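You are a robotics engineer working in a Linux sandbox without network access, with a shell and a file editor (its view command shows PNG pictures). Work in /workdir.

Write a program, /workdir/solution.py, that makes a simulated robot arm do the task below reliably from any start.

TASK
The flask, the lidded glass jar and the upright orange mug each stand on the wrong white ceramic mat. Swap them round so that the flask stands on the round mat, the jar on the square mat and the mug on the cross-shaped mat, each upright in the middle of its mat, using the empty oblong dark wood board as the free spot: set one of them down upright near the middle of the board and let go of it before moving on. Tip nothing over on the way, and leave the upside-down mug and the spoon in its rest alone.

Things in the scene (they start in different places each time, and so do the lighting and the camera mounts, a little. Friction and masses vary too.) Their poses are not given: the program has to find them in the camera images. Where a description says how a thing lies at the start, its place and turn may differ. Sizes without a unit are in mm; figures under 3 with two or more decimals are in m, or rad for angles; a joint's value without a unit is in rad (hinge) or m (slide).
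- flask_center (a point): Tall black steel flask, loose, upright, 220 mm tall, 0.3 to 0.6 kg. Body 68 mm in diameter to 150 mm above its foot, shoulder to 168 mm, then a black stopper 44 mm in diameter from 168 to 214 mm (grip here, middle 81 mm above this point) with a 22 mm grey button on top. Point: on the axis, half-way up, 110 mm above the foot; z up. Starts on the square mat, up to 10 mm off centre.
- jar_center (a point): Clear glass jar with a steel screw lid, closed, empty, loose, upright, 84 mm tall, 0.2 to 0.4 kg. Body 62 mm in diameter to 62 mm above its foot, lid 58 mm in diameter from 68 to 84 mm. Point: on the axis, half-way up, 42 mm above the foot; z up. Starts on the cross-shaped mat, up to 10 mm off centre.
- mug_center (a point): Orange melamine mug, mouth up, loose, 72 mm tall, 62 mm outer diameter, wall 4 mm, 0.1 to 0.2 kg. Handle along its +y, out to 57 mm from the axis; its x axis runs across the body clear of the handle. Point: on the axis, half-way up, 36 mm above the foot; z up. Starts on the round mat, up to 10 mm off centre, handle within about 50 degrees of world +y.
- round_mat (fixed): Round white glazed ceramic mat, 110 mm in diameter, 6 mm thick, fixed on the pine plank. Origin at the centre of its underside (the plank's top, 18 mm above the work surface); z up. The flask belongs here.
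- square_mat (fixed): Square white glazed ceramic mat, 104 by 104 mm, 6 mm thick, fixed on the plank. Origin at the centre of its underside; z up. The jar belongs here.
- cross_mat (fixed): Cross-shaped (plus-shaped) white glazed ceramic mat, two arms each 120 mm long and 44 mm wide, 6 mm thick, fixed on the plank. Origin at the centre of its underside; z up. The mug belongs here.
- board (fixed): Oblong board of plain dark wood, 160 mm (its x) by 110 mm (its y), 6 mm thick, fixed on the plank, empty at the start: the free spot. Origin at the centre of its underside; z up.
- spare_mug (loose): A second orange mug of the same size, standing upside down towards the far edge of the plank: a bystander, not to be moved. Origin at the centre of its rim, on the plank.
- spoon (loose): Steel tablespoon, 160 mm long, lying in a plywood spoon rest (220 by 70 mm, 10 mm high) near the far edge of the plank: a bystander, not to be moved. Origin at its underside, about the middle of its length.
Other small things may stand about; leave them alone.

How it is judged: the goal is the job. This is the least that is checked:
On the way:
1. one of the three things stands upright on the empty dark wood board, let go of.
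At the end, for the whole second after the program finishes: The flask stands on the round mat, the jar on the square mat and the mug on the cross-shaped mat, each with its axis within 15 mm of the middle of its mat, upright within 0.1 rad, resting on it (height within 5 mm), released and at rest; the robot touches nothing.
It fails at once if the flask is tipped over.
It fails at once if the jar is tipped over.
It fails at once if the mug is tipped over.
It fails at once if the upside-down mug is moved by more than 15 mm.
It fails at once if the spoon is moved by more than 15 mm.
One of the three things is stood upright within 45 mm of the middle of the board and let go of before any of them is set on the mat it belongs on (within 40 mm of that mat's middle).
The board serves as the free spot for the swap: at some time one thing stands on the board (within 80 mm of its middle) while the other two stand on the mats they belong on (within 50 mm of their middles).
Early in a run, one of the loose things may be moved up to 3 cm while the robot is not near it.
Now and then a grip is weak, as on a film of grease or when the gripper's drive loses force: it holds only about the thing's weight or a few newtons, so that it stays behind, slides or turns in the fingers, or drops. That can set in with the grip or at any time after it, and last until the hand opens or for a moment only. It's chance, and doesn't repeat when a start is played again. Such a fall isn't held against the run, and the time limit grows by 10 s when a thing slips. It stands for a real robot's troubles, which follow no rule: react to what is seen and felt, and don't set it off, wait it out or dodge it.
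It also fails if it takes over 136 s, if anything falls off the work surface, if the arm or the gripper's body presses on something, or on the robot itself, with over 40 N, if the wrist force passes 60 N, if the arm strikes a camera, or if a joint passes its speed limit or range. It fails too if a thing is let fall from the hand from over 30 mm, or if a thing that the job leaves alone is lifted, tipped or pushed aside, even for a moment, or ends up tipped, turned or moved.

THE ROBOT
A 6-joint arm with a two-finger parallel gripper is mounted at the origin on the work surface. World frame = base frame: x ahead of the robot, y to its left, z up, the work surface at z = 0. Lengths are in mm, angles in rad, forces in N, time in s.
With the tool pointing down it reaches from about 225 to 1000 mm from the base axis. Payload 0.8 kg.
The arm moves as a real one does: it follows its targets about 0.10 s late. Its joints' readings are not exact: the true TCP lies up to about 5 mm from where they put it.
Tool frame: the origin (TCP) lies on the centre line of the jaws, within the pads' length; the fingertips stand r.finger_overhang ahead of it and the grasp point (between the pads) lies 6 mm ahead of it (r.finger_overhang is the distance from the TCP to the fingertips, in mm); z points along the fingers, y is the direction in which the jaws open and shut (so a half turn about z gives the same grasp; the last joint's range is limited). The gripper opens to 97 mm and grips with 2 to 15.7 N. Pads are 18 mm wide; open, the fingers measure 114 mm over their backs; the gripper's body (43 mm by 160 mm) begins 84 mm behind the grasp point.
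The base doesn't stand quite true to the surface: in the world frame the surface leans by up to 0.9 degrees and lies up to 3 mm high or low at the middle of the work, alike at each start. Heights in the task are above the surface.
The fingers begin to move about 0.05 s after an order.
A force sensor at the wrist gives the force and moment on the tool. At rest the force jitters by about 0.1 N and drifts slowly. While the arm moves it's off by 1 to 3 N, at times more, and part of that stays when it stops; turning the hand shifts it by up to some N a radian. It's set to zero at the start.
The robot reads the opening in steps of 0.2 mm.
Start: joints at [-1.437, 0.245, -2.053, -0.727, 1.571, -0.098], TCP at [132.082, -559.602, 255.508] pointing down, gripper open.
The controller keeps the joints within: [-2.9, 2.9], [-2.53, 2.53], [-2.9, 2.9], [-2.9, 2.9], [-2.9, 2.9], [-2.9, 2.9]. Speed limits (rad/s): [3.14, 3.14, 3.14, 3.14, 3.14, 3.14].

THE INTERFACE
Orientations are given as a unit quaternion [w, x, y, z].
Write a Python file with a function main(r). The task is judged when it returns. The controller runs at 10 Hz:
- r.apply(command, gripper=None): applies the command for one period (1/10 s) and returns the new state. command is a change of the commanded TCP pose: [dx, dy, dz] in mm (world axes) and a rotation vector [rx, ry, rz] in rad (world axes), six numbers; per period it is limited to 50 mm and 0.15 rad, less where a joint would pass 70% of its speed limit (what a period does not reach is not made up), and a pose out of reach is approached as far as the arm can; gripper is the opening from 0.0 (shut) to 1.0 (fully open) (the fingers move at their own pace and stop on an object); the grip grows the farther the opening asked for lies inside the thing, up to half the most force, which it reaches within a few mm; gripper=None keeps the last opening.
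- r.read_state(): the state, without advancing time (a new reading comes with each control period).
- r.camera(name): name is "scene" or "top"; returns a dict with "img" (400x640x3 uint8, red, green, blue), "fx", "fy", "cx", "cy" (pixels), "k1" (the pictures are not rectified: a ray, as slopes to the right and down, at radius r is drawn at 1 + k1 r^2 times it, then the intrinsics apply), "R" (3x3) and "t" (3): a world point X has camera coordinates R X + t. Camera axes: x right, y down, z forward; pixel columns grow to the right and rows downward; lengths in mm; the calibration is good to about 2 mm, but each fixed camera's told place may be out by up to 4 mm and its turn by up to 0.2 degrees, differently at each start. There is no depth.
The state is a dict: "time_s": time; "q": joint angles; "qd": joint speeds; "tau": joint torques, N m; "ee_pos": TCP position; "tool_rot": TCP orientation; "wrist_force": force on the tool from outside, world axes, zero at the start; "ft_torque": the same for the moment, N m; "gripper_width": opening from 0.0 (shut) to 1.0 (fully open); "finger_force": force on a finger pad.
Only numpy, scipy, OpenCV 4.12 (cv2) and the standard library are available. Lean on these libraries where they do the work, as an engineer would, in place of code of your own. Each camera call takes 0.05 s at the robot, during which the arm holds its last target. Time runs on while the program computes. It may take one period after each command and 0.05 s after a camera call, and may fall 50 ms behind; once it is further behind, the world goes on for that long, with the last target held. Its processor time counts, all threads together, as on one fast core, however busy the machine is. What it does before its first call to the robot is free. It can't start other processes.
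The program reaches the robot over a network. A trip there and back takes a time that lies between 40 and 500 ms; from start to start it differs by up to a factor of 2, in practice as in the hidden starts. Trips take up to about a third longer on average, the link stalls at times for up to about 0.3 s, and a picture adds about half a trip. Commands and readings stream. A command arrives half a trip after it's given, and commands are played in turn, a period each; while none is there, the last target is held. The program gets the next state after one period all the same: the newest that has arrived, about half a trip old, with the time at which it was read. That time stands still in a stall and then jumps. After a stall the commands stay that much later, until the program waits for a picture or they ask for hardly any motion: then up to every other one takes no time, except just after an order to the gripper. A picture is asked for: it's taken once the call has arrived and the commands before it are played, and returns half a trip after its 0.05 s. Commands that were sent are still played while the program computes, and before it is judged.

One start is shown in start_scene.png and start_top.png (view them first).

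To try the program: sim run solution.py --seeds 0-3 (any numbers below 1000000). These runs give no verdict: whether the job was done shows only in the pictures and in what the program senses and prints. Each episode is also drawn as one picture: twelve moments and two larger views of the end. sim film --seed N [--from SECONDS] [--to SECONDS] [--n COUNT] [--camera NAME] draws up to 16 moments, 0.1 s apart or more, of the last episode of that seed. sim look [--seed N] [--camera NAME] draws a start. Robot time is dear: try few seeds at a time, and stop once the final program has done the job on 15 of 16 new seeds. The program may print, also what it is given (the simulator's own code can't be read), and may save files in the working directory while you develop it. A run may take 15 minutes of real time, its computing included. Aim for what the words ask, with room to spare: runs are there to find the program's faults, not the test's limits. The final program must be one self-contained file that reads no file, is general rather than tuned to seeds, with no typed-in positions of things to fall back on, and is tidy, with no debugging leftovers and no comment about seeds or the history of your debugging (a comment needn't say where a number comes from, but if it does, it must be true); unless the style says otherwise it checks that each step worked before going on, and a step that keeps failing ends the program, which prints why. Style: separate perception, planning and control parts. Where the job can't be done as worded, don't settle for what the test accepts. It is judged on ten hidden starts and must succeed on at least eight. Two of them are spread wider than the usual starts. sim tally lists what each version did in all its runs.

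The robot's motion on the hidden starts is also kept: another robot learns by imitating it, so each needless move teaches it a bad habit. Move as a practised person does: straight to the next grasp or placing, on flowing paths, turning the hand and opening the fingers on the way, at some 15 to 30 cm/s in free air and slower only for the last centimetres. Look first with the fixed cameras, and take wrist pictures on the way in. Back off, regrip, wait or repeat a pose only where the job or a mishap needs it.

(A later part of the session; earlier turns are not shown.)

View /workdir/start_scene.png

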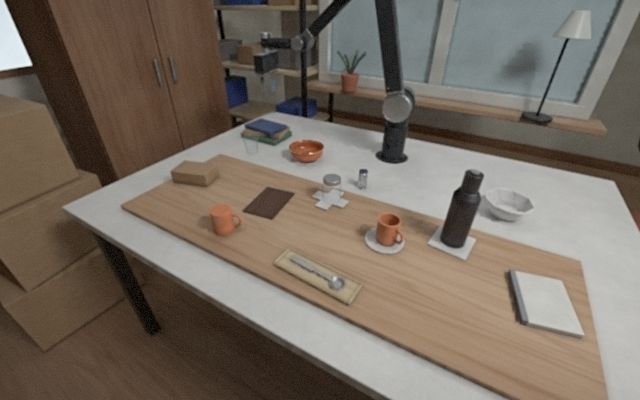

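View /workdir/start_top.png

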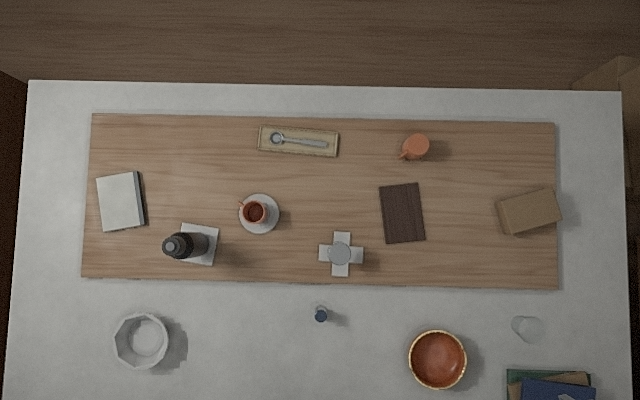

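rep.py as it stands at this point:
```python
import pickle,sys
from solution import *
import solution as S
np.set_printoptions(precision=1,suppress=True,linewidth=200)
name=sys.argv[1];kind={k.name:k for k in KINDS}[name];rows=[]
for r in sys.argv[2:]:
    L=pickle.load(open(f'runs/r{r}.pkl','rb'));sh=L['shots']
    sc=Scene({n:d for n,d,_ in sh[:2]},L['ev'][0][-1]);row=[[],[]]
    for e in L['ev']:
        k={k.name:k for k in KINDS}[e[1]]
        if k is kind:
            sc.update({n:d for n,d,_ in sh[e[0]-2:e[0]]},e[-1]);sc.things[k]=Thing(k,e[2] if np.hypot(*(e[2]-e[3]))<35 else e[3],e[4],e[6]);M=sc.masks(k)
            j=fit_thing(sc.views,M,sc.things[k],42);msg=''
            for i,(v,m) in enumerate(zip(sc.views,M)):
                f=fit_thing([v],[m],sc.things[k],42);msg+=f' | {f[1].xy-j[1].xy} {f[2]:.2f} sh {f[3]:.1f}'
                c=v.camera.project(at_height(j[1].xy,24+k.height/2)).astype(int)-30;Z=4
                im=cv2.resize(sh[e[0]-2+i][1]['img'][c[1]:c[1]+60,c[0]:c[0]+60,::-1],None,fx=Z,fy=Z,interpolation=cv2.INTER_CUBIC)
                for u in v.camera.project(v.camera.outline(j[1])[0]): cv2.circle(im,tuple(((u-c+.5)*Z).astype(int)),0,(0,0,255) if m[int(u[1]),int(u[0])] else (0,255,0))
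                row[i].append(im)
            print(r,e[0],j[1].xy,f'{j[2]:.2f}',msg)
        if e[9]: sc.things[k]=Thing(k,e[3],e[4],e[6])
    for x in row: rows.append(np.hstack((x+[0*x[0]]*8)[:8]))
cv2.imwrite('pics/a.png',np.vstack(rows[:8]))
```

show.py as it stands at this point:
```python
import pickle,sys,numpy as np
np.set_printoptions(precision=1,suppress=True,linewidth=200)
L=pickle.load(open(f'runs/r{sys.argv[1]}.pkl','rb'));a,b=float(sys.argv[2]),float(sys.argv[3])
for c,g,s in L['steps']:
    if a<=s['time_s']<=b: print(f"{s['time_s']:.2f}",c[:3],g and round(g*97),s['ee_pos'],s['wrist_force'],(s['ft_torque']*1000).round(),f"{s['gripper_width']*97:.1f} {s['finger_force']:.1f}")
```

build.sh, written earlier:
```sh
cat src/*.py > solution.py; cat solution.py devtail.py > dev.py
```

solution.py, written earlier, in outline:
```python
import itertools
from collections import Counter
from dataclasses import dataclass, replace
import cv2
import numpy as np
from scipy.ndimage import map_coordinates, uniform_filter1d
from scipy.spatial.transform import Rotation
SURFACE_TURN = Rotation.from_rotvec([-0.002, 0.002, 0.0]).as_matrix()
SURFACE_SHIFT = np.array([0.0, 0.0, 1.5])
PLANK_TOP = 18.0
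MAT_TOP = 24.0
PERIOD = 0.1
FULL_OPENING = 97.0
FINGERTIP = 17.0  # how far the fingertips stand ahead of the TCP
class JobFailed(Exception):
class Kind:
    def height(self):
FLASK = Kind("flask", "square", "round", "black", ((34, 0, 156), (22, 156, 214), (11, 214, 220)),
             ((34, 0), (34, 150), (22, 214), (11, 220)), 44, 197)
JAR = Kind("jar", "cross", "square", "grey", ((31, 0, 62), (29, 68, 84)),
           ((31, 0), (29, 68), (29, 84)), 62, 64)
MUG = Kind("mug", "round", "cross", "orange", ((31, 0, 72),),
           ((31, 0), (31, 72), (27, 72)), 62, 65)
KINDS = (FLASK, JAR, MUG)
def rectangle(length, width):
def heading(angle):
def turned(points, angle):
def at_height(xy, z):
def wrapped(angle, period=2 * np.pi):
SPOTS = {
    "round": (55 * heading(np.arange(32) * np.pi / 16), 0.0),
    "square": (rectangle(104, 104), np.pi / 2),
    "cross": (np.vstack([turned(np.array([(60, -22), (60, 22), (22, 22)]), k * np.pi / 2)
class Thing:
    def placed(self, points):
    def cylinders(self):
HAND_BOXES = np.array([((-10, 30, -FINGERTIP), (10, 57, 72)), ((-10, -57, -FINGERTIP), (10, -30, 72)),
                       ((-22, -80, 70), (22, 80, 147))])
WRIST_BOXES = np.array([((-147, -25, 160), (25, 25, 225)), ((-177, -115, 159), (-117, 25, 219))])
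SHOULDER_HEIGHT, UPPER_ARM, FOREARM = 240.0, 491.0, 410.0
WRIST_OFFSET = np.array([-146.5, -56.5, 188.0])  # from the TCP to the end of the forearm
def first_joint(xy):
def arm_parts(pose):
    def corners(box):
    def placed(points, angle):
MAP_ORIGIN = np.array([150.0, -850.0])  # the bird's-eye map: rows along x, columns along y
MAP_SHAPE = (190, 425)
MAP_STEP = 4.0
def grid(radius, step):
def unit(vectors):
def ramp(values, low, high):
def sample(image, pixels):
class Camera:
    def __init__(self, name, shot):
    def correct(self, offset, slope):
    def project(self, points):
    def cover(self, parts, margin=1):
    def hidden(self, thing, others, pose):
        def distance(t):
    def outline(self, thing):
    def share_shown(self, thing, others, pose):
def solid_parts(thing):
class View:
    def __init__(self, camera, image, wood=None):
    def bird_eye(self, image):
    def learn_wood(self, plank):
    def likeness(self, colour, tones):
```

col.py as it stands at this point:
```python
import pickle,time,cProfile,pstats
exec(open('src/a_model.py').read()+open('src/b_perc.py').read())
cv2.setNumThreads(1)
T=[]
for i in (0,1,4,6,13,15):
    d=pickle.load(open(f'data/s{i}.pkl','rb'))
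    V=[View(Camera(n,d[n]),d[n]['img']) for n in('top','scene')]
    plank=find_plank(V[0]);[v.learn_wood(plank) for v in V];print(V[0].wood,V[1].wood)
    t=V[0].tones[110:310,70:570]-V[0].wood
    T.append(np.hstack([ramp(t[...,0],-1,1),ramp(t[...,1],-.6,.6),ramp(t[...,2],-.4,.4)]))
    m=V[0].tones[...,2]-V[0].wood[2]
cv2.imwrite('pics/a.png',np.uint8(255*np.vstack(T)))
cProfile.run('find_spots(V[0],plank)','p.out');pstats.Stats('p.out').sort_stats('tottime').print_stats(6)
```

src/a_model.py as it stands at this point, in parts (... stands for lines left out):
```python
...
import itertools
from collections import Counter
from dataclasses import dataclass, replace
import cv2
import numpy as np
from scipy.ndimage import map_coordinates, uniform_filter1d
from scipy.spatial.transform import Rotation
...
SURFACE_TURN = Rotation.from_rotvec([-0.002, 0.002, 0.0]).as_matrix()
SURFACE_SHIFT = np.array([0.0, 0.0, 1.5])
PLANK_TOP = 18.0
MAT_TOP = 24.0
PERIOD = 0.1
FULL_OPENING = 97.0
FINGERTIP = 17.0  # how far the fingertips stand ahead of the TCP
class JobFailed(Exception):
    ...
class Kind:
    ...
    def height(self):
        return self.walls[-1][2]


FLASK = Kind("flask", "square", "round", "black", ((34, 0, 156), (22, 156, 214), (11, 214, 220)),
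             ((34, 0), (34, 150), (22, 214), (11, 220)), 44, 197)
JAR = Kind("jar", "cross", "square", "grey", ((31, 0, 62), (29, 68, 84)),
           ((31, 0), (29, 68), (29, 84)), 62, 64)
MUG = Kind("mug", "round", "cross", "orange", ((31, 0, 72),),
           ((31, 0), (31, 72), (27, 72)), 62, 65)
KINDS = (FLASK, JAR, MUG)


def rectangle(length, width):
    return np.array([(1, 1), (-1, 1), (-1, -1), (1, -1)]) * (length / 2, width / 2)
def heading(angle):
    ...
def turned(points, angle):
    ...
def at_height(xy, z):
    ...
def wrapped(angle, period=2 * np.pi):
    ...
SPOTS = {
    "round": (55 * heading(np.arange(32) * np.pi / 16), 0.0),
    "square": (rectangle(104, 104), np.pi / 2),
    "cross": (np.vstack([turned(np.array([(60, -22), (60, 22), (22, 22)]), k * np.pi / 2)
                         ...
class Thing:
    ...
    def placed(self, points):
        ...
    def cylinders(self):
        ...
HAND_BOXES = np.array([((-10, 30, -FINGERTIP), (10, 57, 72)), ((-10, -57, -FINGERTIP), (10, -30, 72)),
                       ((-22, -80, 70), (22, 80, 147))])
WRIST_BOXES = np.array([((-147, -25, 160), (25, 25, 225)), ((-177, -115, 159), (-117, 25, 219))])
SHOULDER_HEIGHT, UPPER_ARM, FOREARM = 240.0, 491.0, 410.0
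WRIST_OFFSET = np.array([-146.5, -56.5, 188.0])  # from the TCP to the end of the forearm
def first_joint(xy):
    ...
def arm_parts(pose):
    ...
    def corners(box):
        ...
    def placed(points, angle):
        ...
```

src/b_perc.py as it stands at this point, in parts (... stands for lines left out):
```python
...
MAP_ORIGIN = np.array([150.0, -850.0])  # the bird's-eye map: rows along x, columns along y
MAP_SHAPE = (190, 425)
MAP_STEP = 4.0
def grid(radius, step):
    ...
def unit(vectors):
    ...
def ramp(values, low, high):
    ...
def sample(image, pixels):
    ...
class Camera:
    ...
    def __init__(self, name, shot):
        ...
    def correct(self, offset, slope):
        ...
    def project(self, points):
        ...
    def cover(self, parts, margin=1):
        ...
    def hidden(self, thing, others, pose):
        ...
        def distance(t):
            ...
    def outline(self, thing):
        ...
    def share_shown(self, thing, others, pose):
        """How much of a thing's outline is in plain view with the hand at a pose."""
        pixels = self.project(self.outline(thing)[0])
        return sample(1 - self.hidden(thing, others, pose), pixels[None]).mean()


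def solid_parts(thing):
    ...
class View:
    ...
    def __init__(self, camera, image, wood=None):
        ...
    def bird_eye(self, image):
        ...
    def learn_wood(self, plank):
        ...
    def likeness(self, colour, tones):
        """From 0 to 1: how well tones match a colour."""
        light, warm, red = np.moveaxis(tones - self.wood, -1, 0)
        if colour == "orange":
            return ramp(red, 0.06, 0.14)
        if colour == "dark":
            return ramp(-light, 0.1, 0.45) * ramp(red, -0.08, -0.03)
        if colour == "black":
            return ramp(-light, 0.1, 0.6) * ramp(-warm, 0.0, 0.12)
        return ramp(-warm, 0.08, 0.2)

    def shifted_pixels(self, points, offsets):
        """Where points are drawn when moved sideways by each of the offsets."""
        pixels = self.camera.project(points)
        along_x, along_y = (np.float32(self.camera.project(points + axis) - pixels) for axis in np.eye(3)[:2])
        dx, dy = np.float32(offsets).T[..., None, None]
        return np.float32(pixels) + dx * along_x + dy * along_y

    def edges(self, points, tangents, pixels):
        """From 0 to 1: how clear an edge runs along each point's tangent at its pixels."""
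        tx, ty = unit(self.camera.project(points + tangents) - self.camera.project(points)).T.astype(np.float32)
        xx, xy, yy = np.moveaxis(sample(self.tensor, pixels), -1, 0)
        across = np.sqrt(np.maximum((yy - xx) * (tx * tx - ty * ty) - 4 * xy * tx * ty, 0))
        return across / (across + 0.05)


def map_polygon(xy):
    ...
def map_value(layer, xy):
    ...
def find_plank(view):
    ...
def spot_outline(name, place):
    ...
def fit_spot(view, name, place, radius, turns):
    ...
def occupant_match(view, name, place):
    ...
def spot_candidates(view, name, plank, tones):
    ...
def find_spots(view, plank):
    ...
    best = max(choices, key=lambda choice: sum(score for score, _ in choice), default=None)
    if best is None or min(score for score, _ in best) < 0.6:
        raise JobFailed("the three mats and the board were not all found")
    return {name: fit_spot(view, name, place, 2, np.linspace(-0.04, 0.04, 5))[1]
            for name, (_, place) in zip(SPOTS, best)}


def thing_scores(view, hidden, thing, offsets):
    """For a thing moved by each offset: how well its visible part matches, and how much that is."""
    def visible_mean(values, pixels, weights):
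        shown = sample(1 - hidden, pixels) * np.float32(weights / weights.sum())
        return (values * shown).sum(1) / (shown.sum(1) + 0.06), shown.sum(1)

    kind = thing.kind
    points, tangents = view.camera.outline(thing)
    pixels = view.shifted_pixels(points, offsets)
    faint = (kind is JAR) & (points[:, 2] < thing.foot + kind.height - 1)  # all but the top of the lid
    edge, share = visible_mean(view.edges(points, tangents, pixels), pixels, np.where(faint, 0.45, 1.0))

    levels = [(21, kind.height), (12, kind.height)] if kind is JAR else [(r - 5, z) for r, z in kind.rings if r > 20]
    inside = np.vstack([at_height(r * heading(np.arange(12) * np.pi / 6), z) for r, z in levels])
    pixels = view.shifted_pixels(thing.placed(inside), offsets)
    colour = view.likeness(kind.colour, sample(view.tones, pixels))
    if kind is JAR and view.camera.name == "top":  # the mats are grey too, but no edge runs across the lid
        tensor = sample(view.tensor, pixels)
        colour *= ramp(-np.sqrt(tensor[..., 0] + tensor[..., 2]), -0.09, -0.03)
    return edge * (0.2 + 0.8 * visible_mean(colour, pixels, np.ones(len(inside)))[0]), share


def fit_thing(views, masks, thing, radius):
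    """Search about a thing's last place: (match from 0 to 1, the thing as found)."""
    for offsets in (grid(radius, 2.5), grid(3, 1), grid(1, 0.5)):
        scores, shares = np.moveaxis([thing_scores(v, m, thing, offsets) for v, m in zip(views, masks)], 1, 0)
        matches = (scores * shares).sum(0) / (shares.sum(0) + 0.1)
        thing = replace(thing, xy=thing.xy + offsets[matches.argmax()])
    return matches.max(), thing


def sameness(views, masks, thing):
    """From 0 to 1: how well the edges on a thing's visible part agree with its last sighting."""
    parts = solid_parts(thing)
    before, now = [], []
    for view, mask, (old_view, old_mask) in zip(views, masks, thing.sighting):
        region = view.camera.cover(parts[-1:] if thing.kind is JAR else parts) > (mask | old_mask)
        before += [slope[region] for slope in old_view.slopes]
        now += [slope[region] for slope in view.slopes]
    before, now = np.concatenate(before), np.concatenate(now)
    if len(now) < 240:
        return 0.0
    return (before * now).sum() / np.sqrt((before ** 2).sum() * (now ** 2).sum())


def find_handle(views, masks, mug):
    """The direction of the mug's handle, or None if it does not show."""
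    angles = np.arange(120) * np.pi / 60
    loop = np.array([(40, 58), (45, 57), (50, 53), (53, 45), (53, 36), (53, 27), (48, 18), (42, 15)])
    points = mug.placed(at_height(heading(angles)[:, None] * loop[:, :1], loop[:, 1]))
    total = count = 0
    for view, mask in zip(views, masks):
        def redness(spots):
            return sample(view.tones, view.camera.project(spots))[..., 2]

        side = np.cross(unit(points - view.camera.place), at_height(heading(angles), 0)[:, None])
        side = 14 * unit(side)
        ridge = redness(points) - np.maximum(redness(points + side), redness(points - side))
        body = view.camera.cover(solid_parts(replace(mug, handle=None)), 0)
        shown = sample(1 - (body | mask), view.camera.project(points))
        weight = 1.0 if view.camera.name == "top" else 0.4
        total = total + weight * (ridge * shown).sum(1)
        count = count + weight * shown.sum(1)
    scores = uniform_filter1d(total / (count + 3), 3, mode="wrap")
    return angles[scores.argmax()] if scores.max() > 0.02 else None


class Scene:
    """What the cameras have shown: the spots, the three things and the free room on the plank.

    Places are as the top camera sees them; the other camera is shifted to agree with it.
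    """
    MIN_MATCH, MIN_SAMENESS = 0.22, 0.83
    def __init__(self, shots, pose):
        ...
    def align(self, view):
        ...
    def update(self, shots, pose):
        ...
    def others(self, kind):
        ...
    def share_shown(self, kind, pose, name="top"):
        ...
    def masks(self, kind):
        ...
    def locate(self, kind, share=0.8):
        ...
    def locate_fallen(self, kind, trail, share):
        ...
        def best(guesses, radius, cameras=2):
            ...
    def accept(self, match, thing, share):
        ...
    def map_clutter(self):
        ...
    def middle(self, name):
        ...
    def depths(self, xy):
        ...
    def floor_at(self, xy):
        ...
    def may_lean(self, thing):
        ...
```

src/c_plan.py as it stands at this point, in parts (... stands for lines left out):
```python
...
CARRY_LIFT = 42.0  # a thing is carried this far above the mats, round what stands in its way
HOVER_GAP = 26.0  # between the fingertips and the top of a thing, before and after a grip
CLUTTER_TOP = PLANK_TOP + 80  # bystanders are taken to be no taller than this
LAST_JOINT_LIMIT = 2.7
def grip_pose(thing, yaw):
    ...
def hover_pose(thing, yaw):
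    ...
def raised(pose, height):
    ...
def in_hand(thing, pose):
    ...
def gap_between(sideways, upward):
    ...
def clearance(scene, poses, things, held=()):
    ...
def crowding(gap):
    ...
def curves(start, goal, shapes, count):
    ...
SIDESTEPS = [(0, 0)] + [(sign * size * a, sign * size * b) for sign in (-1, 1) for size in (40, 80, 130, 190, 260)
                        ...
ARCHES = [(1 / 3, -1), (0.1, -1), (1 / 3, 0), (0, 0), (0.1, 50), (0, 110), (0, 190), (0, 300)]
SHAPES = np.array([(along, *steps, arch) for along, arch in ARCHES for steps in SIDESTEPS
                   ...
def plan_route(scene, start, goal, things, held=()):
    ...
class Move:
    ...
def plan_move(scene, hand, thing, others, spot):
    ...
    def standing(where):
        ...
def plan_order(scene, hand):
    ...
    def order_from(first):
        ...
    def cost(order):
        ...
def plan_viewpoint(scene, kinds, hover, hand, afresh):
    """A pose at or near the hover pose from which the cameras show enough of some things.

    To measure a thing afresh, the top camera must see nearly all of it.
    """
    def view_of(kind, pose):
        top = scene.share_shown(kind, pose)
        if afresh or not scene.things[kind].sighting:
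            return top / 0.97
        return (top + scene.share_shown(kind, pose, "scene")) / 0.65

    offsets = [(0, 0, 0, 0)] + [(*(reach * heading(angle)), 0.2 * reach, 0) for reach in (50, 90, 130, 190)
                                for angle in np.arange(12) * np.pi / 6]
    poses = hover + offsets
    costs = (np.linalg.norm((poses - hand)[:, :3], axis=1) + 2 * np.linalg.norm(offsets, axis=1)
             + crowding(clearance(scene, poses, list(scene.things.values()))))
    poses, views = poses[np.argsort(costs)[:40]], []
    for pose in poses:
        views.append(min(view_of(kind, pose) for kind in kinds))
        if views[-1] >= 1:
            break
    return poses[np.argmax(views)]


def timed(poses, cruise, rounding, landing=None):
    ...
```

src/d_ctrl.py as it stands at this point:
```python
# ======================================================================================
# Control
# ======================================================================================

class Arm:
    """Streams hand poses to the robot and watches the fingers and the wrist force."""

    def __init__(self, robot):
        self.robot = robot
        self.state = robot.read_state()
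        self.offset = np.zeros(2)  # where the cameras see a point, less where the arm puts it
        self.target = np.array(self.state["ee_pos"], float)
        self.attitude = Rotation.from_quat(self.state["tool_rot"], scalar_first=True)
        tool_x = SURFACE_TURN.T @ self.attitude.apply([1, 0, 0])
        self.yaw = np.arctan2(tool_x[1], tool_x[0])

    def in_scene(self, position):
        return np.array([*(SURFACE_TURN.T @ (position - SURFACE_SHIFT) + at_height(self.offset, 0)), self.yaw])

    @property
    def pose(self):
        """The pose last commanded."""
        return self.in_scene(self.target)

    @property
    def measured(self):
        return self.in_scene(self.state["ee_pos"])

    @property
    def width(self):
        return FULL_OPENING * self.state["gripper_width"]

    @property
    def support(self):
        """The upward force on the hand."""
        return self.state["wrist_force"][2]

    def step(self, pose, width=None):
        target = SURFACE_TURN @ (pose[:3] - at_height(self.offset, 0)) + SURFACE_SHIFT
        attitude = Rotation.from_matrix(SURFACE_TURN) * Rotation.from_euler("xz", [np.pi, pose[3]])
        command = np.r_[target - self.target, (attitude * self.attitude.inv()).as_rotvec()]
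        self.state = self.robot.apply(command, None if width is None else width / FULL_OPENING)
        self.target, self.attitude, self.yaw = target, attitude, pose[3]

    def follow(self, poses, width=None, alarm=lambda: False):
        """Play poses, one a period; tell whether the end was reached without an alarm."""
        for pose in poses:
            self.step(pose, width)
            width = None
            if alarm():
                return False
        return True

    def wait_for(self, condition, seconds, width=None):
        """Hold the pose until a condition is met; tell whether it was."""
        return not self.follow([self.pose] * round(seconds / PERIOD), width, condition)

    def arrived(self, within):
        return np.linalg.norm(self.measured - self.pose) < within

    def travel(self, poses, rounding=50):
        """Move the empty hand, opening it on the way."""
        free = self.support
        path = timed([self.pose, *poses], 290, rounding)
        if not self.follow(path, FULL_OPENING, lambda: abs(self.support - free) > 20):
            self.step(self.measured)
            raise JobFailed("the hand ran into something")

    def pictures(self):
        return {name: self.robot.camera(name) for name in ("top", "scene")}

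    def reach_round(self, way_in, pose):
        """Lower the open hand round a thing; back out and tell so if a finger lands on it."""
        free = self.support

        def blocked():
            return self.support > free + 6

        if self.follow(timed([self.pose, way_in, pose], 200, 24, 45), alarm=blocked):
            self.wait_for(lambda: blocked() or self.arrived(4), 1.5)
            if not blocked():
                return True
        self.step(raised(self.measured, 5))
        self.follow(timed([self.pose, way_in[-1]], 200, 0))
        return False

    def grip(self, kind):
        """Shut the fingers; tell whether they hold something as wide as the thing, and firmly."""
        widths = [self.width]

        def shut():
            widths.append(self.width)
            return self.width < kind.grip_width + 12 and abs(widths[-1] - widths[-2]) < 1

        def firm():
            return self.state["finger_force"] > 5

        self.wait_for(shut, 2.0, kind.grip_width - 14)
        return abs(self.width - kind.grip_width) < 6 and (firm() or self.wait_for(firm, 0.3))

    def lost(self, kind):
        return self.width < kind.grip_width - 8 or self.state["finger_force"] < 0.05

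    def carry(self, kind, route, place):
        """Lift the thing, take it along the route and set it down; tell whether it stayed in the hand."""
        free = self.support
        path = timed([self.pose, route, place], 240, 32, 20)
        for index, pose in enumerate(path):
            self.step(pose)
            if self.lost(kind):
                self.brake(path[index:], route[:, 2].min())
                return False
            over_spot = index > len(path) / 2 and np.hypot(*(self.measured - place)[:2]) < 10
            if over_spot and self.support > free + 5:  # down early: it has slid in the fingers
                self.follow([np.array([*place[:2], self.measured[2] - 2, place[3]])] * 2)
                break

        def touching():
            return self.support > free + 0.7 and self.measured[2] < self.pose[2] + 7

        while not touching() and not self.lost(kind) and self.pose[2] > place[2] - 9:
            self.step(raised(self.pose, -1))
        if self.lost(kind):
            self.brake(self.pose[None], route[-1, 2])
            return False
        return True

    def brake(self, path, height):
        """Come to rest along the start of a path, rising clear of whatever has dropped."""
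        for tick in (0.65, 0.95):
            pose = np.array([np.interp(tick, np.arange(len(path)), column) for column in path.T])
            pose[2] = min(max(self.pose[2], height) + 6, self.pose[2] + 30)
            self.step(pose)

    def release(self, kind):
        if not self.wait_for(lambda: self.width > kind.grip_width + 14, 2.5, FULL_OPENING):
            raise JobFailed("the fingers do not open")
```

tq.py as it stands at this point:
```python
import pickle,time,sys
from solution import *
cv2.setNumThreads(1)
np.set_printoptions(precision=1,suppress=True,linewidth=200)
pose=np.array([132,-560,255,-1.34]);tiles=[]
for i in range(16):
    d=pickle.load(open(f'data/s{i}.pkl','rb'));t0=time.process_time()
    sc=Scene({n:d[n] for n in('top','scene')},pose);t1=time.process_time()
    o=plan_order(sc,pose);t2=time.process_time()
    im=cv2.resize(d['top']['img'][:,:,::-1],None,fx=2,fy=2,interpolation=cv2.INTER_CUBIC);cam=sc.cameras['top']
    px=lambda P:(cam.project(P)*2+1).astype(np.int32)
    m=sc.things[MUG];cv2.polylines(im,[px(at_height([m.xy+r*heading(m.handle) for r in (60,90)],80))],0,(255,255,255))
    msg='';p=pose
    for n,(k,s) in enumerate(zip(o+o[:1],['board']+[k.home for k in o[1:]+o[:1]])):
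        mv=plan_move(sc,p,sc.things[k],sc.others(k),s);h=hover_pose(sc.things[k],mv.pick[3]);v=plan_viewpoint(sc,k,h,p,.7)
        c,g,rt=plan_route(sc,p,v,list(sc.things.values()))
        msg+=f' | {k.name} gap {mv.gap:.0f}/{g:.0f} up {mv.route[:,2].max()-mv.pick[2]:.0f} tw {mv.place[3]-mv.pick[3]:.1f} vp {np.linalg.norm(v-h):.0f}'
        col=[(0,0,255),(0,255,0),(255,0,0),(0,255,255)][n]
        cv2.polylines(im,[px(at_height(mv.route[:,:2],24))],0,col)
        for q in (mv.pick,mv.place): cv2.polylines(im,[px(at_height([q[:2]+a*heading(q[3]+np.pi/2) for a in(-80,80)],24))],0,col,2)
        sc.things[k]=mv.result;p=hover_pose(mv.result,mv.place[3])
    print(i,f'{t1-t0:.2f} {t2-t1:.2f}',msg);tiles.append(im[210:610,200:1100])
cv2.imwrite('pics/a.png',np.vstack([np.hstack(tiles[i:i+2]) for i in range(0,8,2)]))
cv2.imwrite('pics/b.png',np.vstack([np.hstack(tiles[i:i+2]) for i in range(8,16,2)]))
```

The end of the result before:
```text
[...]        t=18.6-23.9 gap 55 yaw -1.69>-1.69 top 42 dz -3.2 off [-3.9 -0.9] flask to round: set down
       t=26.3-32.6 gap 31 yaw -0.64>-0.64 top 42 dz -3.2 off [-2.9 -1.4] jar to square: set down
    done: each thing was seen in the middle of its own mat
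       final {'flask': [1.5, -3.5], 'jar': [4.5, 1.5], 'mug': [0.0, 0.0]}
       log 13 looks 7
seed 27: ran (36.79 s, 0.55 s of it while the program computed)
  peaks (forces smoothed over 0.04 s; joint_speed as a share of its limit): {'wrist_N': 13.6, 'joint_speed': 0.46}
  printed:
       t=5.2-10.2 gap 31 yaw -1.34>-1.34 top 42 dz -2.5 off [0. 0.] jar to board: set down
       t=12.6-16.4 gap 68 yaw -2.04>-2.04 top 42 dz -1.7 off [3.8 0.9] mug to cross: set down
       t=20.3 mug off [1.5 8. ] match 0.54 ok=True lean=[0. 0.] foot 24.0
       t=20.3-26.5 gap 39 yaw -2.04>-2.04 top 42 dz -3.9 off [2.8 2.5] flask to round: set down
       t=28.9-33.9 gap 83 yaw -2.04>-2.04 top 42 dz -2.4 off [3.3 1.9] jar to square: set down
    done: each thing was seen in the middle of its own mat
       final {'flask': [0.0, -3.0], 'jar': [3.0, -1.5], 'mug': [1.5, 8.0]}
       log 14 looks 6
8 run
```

```bash
cd /workdir; cat > rep.py <<'E'
import pickle,sys
from solution import *
np.set_printoptions(precision=1,suppress=True,linewidth=200)
def pose_of(L,n):
    s=L['shots'][n-1][2];R=Rotation.from_quat(s['tool_rot'],scalar_first=True).apply([1,0,0]);return np.array([*s['ee_pos']-[0,0,1.5],np.arctan2(R[1],R[0])])
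def crop(sh,v,t,m=None,Z=5,dots=True):
    c=v.camera.project(at_height(t.xy,24+t.kind.height*.6)).astype(int)-26
    im=cv2.resize(sh[1]['img'][c[1]:c[1]+52,c[0]:c[0]+52,::-1],None,fx=Z,fy=Z,interpolation=cv2.INTER_CUBIC)
    im=(255*(im/255.)**.8).astype(np.uint8)
    if dots:
      for u in v.camera.project(v.camera.outline(t)[0]): cv2.circle(im,tuple(((u-c+.5)*Z).astype(int)),1,(0,0,255) if m is not None and m[int(u[1]),int(u[0])] else (0,255,0),-1)
    return im
K={k.name:k for k in KINDS}
if __name__=='__main__':
  T=[]
  for r in (14,8,10,12,9):
    L=pickle.load(open(f'runs/r{r}.pkl','rb'));sh=L['shots'];sc=Scene({n:d for n,d,_ in sh[:2]},L['ev'][0][-1])
    print(r,[round(s[2]['time_s'],1) for s in sh[::2]],[(e[0],e[1]) for e in L['ev']])
    for e in L['ev']:
        if e[1]=='mug' or (r==9 and e[1]=='flask'): T.append(crop(sh[e[0]-2],sc.views[0],Thing(K[e[1]],e[3])))
  T=T[:14]
  for r in (7,13):
    L=pickle.load(open(f'runs/r{r}.pkl','rb'));sh=L['shots'];sc=Scene({n:d for n,d,_ in sh[:2]},L['ev'][0][-1])
    for n in (2,4):
        sc.update({n:d for n,d,_ in sh[n-2:n]},pose_of(L,n));M=sc.masks(JAR);print(sameness(sc.views,M,sc.things[JAR]))
        for i in (0,1): T.append(crop(sh[n-2+i],sc.views[i],sc.things[JAR],M[i]))
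  T+=[0*T[0]]*(-len(T)%7)
  cv2.imwrite('pics/a.png',np.vstack([np.hstack(T[i:i+7]) for i in range(0,len(T),7)]))
E
python3 rep.py; python3 show.py 14 13.2 16.5
```

View /workdir/pics/a.png

```text
14 [0.1, 5.0, 12.3, 20.1, 28.8, 35.3] [(2, 'flask'), (2, 'jar'), (2, 'mug'), (6, 'jar'), (8, 'mug'), (10, 'flask'), (12, 'jar')]
8 [0.1, 3.2, 9.6, 16.7, 24.0, 30.7] [(2, 'flask'), (2, 'jar'), (2, 'mug'), (6, 'jar'), (8, 'mug'), (10, 'flask'), (12, 'jar')]
10 [0.1, 3.0, 4.2, 10.8, 18.8, 25.2, 26.2, 32.2] [(2, 'flask'), (2, 'jar'), (2, 'mug'), (8, 'jar'), (10, 'mug'), (12, 'flask'), (16, 'jar')]
12 [0.1, 4.0, 11.5, 17.2, 24.1, 31.4] [(2, 'flask'), (2, 'jar'), (2, 'mug'), (6, 'jar'), (8, 'mug'), (10, 'flask'), (12, 'jar')]
9 [0.1, 3.9, 11.1, 18.2, 25.1, 33.5] [(2, 'flask'), (2, 'jar'), (2, 'mug'), (6, 'flask'), (8, 'jar'), (10, 'mug'), (12, 'flask')]
1.0
0.5126191
1.0
0.7975716
13.26 [ 0. -0. -0.] None [532.3 221.4  92.1] [-0.6  0.  -0.1] [-10.   9.  -4.] 97.0 0.0
13.28 [ 0. -0. -0.] 48 [532.3 221.4  91.4] [-0.5  0.  -0.3] [-2. 21. -4.] 97.0 0.0
13.47 [0. 0. 0.] None [532.5 221.4  89.4] [-0.6 -0.3  0.6] [-16.  13.  -4.] 97.0 0.0
13.57 [0. 0. 0.] None [532.5 221.4  89.3] [-0.7 -0.4  0.4] [-16.  13.  -2.] 90.9 0.0
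13.67 [0. 0. 0.] None [532.5 221.4  89.3] [-0.5 -0.3  0.2] [-11.  18.  -4.] 77.4 0.0
13.78 [0. 0. 0.] None [532.5 221.5  89.4] [-1.3 -0.4  2.1] [-52.  97.  12.] 62.5 7.9
13.86 [0. 0. 0.] None [532.5 221.5  89.4] [-0.4 -0.4  1. ] [-20.  -7.   2.] 62.5 7.8
13.97 [0.  0.  3.8] None [532.4 221.4  89.3] [ 0.1 -1.9 -0.1] [-169.  -60.  -48.] 60.6 5.1
14.07 [ 0.   0.  11.5] None [532.2 221.4  89.3] [ 0.1 -0.8  0.3] [ 6. 42.  4.] 60.6 2.9
14.18 [ 0.3  0.5 15.3] None [531.9 221.3  89.2] [ 0.5 -0.6 -0. ] [-19. -81.  -6.] 60.6 2.9
14.27 [2.3 4.6 8.5] None [530.  220.8  92.9] [-0.4 -0.  -2.2] [10. 30.  6.] 60.6 7.9
14.38 [ 5.3 10.5  2.9] None [527.8 220.1 106.1] [-1.6 -1.1 -1.2] [-33.  37.   2.] 60.6 7.8
14.47 [ 8.9 17.6 -0.1] None [528.8 222.  119.5] [-1.5  0.1 -1. ] [-31.  55.  -3.] 60.6 7.8
14.57 [10.6 21.  -0.1] None [534.1 229.5 127.6] [-0.6 -0.1 -1.7] [-28.  12.  -2.] 60.6 7.8
14.68 [10.6 21.  -0.1] None [543.  243.7 134.1] [-0.2 -0.9  0.3] [-40.  17.  -3.] 60.6 7.8
14.78 [10.6 21.  -0.1] None [553.1 262.8 135.6] [-0.2 -0.3 -0.4] [-33.  32.  -6.] 60.6 7.8
14.88 [10.6 21.  -0.1] None [563.5 283.8 135.3] [-1.3  0.  -1. ] [-14.  33.   1.] 60.6 7.8
14.97 [ 9.3 18.4 -0.1] None [573.1 303.1 135.1] [-0.5 -0.2 -1.5] [-26.  12.   1.] 60.6 7.8
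15.07 [ 5.8 11.5 -1.9] None [584.6 325.9 135.1] [-1.2 -0.5 -1.3] [-35.  19.   5.] 60.6 7.8
15.18 [ 2.8  5.6 -7.4] None [594.7 345.8 135.2] [-0.9 -0.6 -0.7] [-15.   8.  -4.] 60.6 7.8
15.28 [  0.5   0.9 -13. ] None [602.7 361.6 134.6] [-0.2  0.2 -0.9] [ 7.  7. -3.] 60.6 7.8
15.38 [-0.  -0.  -9.2] None [607.6 371.  130.5] [-0.4 -0.5 -0.1] [7. 7. 1.] 60.6 7.8
15.47 [-0.  -0.  -5.6] None [609.2 374.4 119.1] [-0.2  0.  -1.1] [11.  7. -1.] 60.6 7.8
15.57 [-0.  -0.  -3.4] None [609.9 374.9 106. ] [-0.5 -0.7 -1.8] [-43.   9.  -4.] 60.6 7.8
15.68 [-0.  -0.  -1.5] None [610.6 375.4  97.9] [-0.8 -0.4 -0.8] [-12.  36.   2.] 60.6 7.8
15.77 [-0. -0. -1.] None [611.3 375.7  93.9] [-0.7 -0.5 -1. ] [-12.  22.  -2.] 60.6 7.8
15.88 [-0. -0. -1.] None [611.7 376.   91.7] [-1.6  0.1  1.4] [-62. 340.  14.] 60.6 7.8
15.97 [-0. -0. -1.] None [612.2 376.3  91.7] [-2.2 -0.7  4.3] [-87. 464.  20.] 60.6 7.8
16.07 [-0. -0. -0.] 97 [612.4 376.5  91.6] [-3.  -1.3  8.3] [-76. 697.  53.] 60.6 7.9
16.18 [0. 0. 0.] None [612.7 376.7  91.3] [-2.9 -2.2 10. ] [-129.  692.   52.] 60.6 7.9
16.27 [0. 0. 0.] None [611.5 375.9  88.7] [-0.6 -0.8 -0.2] [-22.  17.   0.] 67.6 0.0
16.37 [0. 0. 0.] None [610.4 375.4  86.8] [-0.9 -0.4 -0.1] [-17.  28.   4.] 80.4 0.0
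16.48 [0. 0. 4.] 97 [610.2 375.3  86.5] [-1.3 -0.4  0.1] [-9. 31. -6.] 94.2 0.0
```

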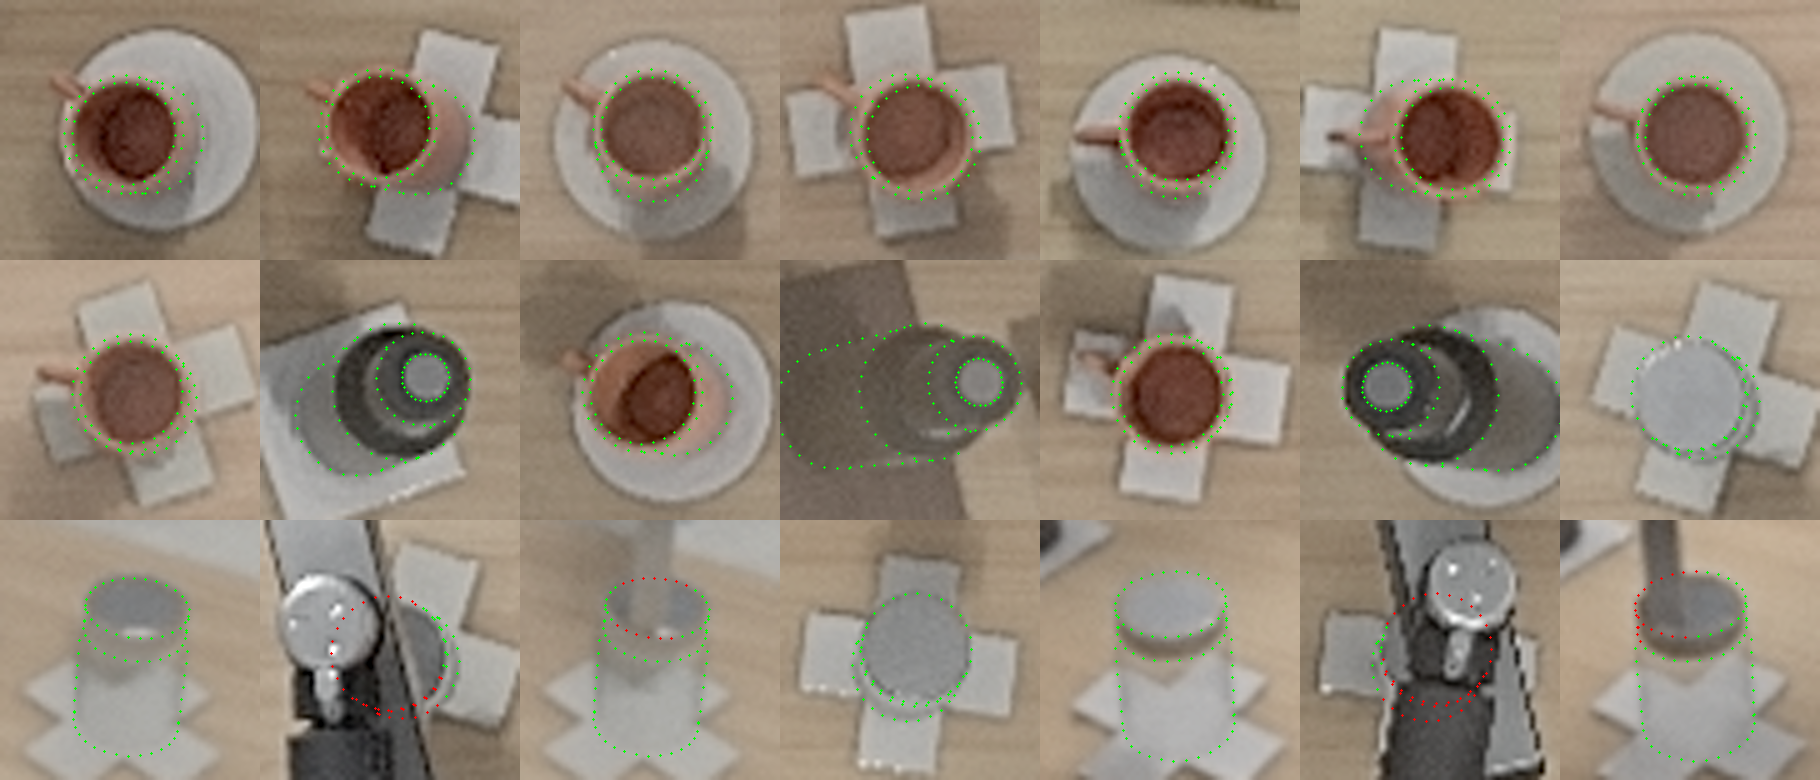

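```bash
cd /workdir; python3 - <<'E'
s=open('src/a_model.py').read()
s=s.replace("((31, 0), (31, 72), (27, 72))","((31, 0), (31, 72), (26, 72))")
open('src/a_model.py','w').write(s)
s=open('src/b_perc.py').read()
s=s.replace("ramp(-light, 0.1, 0.6) * ramp(-warm, 0.0, 0.12)","ramp(-light, 0.1, 0.45) * ramp(-warm, -0.04, 0.08)")
s=s.replace('''    def edges(self, points, tangents, pixels):
        """From 0 to 1: how clear an edge runs along each point's tangent at its pixels."""''','''    def edges(self, points, tangents, pixels, contrast=0.05):
        """From 0 to 1: how clear an edge runs along each point's tangent at its pixels.

        An edge of the given contrast scores a half.
        """''').replace("across / (across + 0.05)","across / (across + contrast)")
s=s.replace("def thing_scores(view, hidden, thing, offsets):","def thing_scores(view, hidden, thing, offsets, contrast):").replace("view.edges(points, tangents, pixels), pixels, np.where","view.edges(points, tangents, pixels, contrast), pixels, np.where")
a=s.index('    for offsets in (grid(radius, 2.5)');b=s.index('def sameness')
s=s[:a]+'''    def search(offsets, contrast):
        scores, shares = np.moveaxis([thing_scores(view, mask, thing, offsets, contrast)
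                                      for view, mask in zip(views, masks)], 1, 0)
        matches = (scores * shares).sum(0) / (shares.sum(0) + 0.1)
        return matches.max(), replace(thing, xy=thing.xy + offsets[matches.argmax()])

    match, thing = search(grid(radius, 2), 0.05)
    for offsets in (grid(4, 1), grid(1, 0.5)):  # the strong edges settle the last millimetres
        thing = search(offsets, 0.4)[1]
    return match, thing


'''+s[b:]
s=s.replace('''        pixels = self.project(self.outline(thing)[0])
        return sample(1 - self.hidden(thing, others, pose), pixels[None]).mean()''','''        points = self.outline(thing)[0]
        if thing.kind is JAR:  # its glass hardly shows
            points = points[points[:, 2] > thing.foot + JAR.walls[0][2]]
        return sample(1 - self.hidden(thing, others, pose), self.project(points)[None]).mean()''')
s=s.replace("0.22, 0.83","0.2, 0.82")
open('src/b_perc.py','w').write(s)
s=open('src/c_plan.py').read()
s=s.replace('''        if afresh or not scene.things[kind].sighting:
            return top / 0.97
        return (top + scene.share_shown(kind, pose, "scene")) / 0.65
''','''        if afresh or not scene.things[kind].sighting:
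            return top / 0.96
        return (top + scene.share_shown(kind, pose, "scene")) / (0.95 if kind is JAR else 0.65)
''').replace('''    offsets = [(0, 0, 0, 0)] + [(*(reach * heading(angle)), 0.2 * reach, 0) for reach in (50, 90, 130, 190)
                                for angle in np.arange(12) * np.pi / 6]''','''    offsets = [(0, 0, 0, 0), (0, 0, 25, 0), (0, 0, 50, 0)]
    offsets += [(*(reach * heading(angle)), 0.3 * reach, 0) for reach in (50, 90, 130, 190)
                for angle in np.arange(12) * np.pi / 6]''')
open('src/c_plan.py','w').write(s)
s=open('src/d_ctrl.py').read()
s=s.replace('''        return self.width < kind.grip_width - 8 or self.state["finger_force"] < 0.05''','''        return self.width < kind.grip_width - 8 or self.slack_readings >= 2''')
s=s.replace('''        self.state = self.robot.apply(command, None if width is None else width / FULL_OPENING)
''','''        last = self.state
        self.state = self.robot.apply(command, None if width is None else width / FULL_OPENING)
        if self.state["time_s"] > last["time_s"]:
            self.slack_readings = self.slack_readings + 1 if self.state["finger_force"] < 0.05 else 0
''').replace('''        self.target = np.array(self.state''','''        self.slack_readings = 0  # how many readings in a row showed no force on the pads
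        self.target = np.array(self.state''')
s=s.replace("self.step(raised(self.pose, -1))","self.step(raised(self.pose, -0.6 if abs(self.pose[2] - place[2]) < 1.5 else -1.2))")
open('src/d_ctrl.py','w').write(s)
E
sh build.sh; cat > ev2.py <<'E'
from rep import *
import glob
T=[]
for r in range(7,15):
    L=pickle.load(open(f'runs/r{r}.pkl','rb'));sh=L['shots'];sc=Scene({n:d for n,d,_ in sh[:2]},L['ev'][0][-1]);msg=''
    for e in L['ev']:
        k=K[e[1]];sc.update({n:d for n,d,_ in sh[e[0]-2:e[0]]},e[-1]);sc.things[k]=Thing(k,e[3]);M=sc.masks(k)
        m,t=fit_thing(sc.views[:1],M[:1],sc.things[k],42);sc.things[k]=t
        o=grid(55,2.5);o=o[np.hypot(*o.T)>14];s,h=thing_scores(sc.views[0],M[0],t,o,.05)
        msg+=f' {e[1][0]}{t.xy-e[3]}{m:.2f}/{(s*h/(h+.1)).max():.2f}'
        if k is not FLASK and (k is MUG or r>10): T.append(crop(sh[e[0]-2],sc.views[0],t))
    print(r,msg)
T+=[0*T[0]]*(-len(T)%7)
cv2.imwrite('pics/a.png',np.vstack([np.hstack(T[i:i+7]) for i in range(0,len(T),7)]))
E
python3 ev2.py; python3 - <<'E'
s=open('/workdir/tq.py').read()
s=s.replace("plan_viewpoint(sc,k,h,p,.7)","plan_viewpoint(sc,[k],h,p,False)").replace("vp {np.linalg.norm(v-h):.0f}","vp {np.linalg.norm((v-h)[:2]):.0f},{(v-h)[2]:.0f} det {np.linalg.norm(v-h)+np.linalg.norm(v-p)-np.linalg.norm(h-p):.0f}").replace("sc.things[k]=mv.result;","sc.things[k]=replace(mv.result,sighting=[1]);").replace(" up {mv.route[:,2].max()-mv.pick[2]:.0f} tw {mv.place[3]-mv.pick[3]:.1f}","")
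open('/workdir/tq.py','w').write(s)
E
python3 tq.py;python3 ev2.py >/dev/null
```

View /workdir/pics/a.png

```text
7  f[ 0. -1.]0.60/0.28 j[ 0. -1.]0.38/0.24 m[0. 0.]0.65/0.29 j[0.  0.5]0.39/0.25 j[0. 0.]0.62/0.20 m[0. 0.]0.62/0.34 f[-0.5  0.5]0.64/0.33 j[0. 0.]0.42/0.28
8  f[0. 1.]0.53/0.26 j[0.5 0. ]0.41/0.22 m[0. 0.]0.55/0.29 j[0. 0.]0.61/0.27 m[0.  0.5]0.55/0.30 f[1.5 0. ]0.52/0.22 j[0. 0.]0.52/0.25
9  f[ 0.  -0.5]0.56/0.23 j[0. 0.]0.40/0.27 m[0.  0.5]0.55/0.32 f[ 0.  -0.5]0.36/0.16 j[0. 0.]0.37/0.27 m[0.  0.5]0.66/0.27 f[ 0.  -0.5]0.58/0.28
10  f[1.  0.5]0.57/0.28 j[0. 0.]0.39/0.23 m[-1.  -0.5]0.65/0.33 j[0.5 0. ]0.68/0.24 m[-2.   0.5]0.58/0.35 f[0.5 0.5]0.60/0.29 j[1. 0.]0.45/0.27
11  f[ 0.5 -1. ]0.54/0.25 j[-0.5 -1.5]0.41/0.26 m[0. 0.]0.55/0.33 f[ 1.  -0.5]0.54/0.30 j[0. 0.]0.43/0.27 m[0. 0.]0.64/0.26 f[0. 0.]0.54/0.30
12  f[0.  0.5]0.55/0.26 j[0.5 0. ]0.35/0.20 m[0. 1.]0.62/0.25 j[1. 0.]0.63/0.25 m[-0.5  0. ]0.55/0.24 f[-0.5 -0.5]0.61/0.30 j[ 0.  -0.5]0.45/0.24
13  f[0. 0.]0.57/0.25 j[0. 0.]0.39/0.21 m[0.5 0. ]0.55/0.29 j[ 0. -1.]0.50/0.19 j[ 0.5 -0.5]0.61/0.31 m[0. 0.]0.52/0.25 f[-0.5  1.5]0.56/0.26 j[0. 0.]0.52/0.25
14  f[ 0.  -0.5]0.60/0.30 j[-0.5  1.5]0.43/0.22 m[-1.   0.5]0.56/0.31 j[0. 0.]0.67/0.23 m[0.5 0.5]0.54/0.36 f[0.5 0.5]0.58/0.28 j[0.5 0. ]0.44/0.27
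0 0.25 0.15  | flask gap 94/40 vp 0,0 det 0 | jar gap 22/38 vp 0,0 det 0 | mug gap 29/37 vp 0,0 det 0 | flask gap 76/41 vp 0,0 det 0
1 0.23 0.30  | mug gap 27/52 vp 0,0 det 0 | flask gap 30/37 vp 0,0 det 0 | jar gap 61/35 vp 0,0 det 0 | mug gap 26/40 vp 0,0 det 0
2 0.23 0.08  | mug gap 82/52 vp 0,0 det 0 | flask gap 96/30 vp 0,0 det 0 | jar gap 67/49 vp 0,0 det 0 | mug gap 36/39 vp 0,0 det 0
3 0.23 0.16  | flask gap 57/45 vp 0,0 det 0 | jar gap 71/32 vp 0,0 det 0 | mug gap 35/52 vp 0,25 det 25 | flask gap 104/30 vp 0,0 det 0
4 0.22 0.19  | mug gap 182/52 vp 0,0 det 0 | flask gap 39/49 vp 0,0 det 0 | jar gap 78/32 vp 0,0 det 0 | mug gap 44/45 vp 0,0 det 0
5 0.22 0.15  | jar gap 32/52 vp 0,0 det 0 | mug gap 21/42 vp 0,0 det 0 | flask gap 41/28 vp 0,0 det 0 | jar gap 89/45 vp 0,0 det 0
6 0.22 0.15  | mug gap 55/52 vp 0,0 det 0 | flask gap 112/44 vp 0,0 det 0 | jar gap 29/49 vp 0,0 det 0 | mug gap 12/43 vp 0,0 det 0
7 0.22 0.29  | jar gap 22/52 vp 0,0 det 0 | mug gap 95/27 vp 0,0 det 0 | flask gap 107/50 vp 0,0 det 0 | jar gap 93/50 vp 0,0 det 0
8 0.22 0.23  | jar gap 19/52 vp 0,0 det 0 | mug gap 37/39 vp 0,0 det 0 | flask gap 83/30 vp 0,0 det 0 | jar gap 34/36 vp 0,0 det 0
9 0.22 0.26  | mug gap 25/52 vp 0,0 det 0 | flask gap 124/44 vp 0,0 det 0 | jar gap 34/32 vp 0,0 det 0 | mug gap 74/43 vp 0,0 det 0
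10 0.25 0.20  | jar gap 34/52 vp 0,0 det 0 | mug gap 158/39 vp 0,0 det 0 | flask gap 112/30 vp 0,0 det 0 | jar gap 100/32 vp 0,0 det 0
11 0.25 0.19  | jar gap 32/52 vp 0,0 det 0 | mug gap 55/43 vp 0,0 det 0 | flask gap 41/31 vp 0,0 det 0 | jar gap 31/46 vp 0,0 det 0
12 0.25 0.16  | jar gap 68/45 vp 0,0 det 0 | mug gap 79/39 vp 0,0 det 0 | flask gap 31/30 vp 0,0 det 0 | jar gap 110/34 vp 90,27 det 26
13 0.24 0.11  | mug gap 28/52 vp 0,0 det 0 | flask gap 115/44 vp 0,0 det 0 | jar gap 70/32 vp 0,0 det 0 | mug gap 82/43 vp 0,0 det 0
14 0.24 0.23  | jar gap 40/52 vp 0,0 det 0 | mug gap 91/28 vp 0,0 det 0 | flask gap 101/30 vp 0,0 det 0 | jar gap 79/30 vp 0,0 det 0
15 0.24 0.19  | flask gap 16/42 vp 0,0 det 0 | jar gap 34/34 vp 0,0 det 0 | mug gap 62/46 vp 0,0 det 0 | flask gap 74/34 vp 0,0 det 0
```

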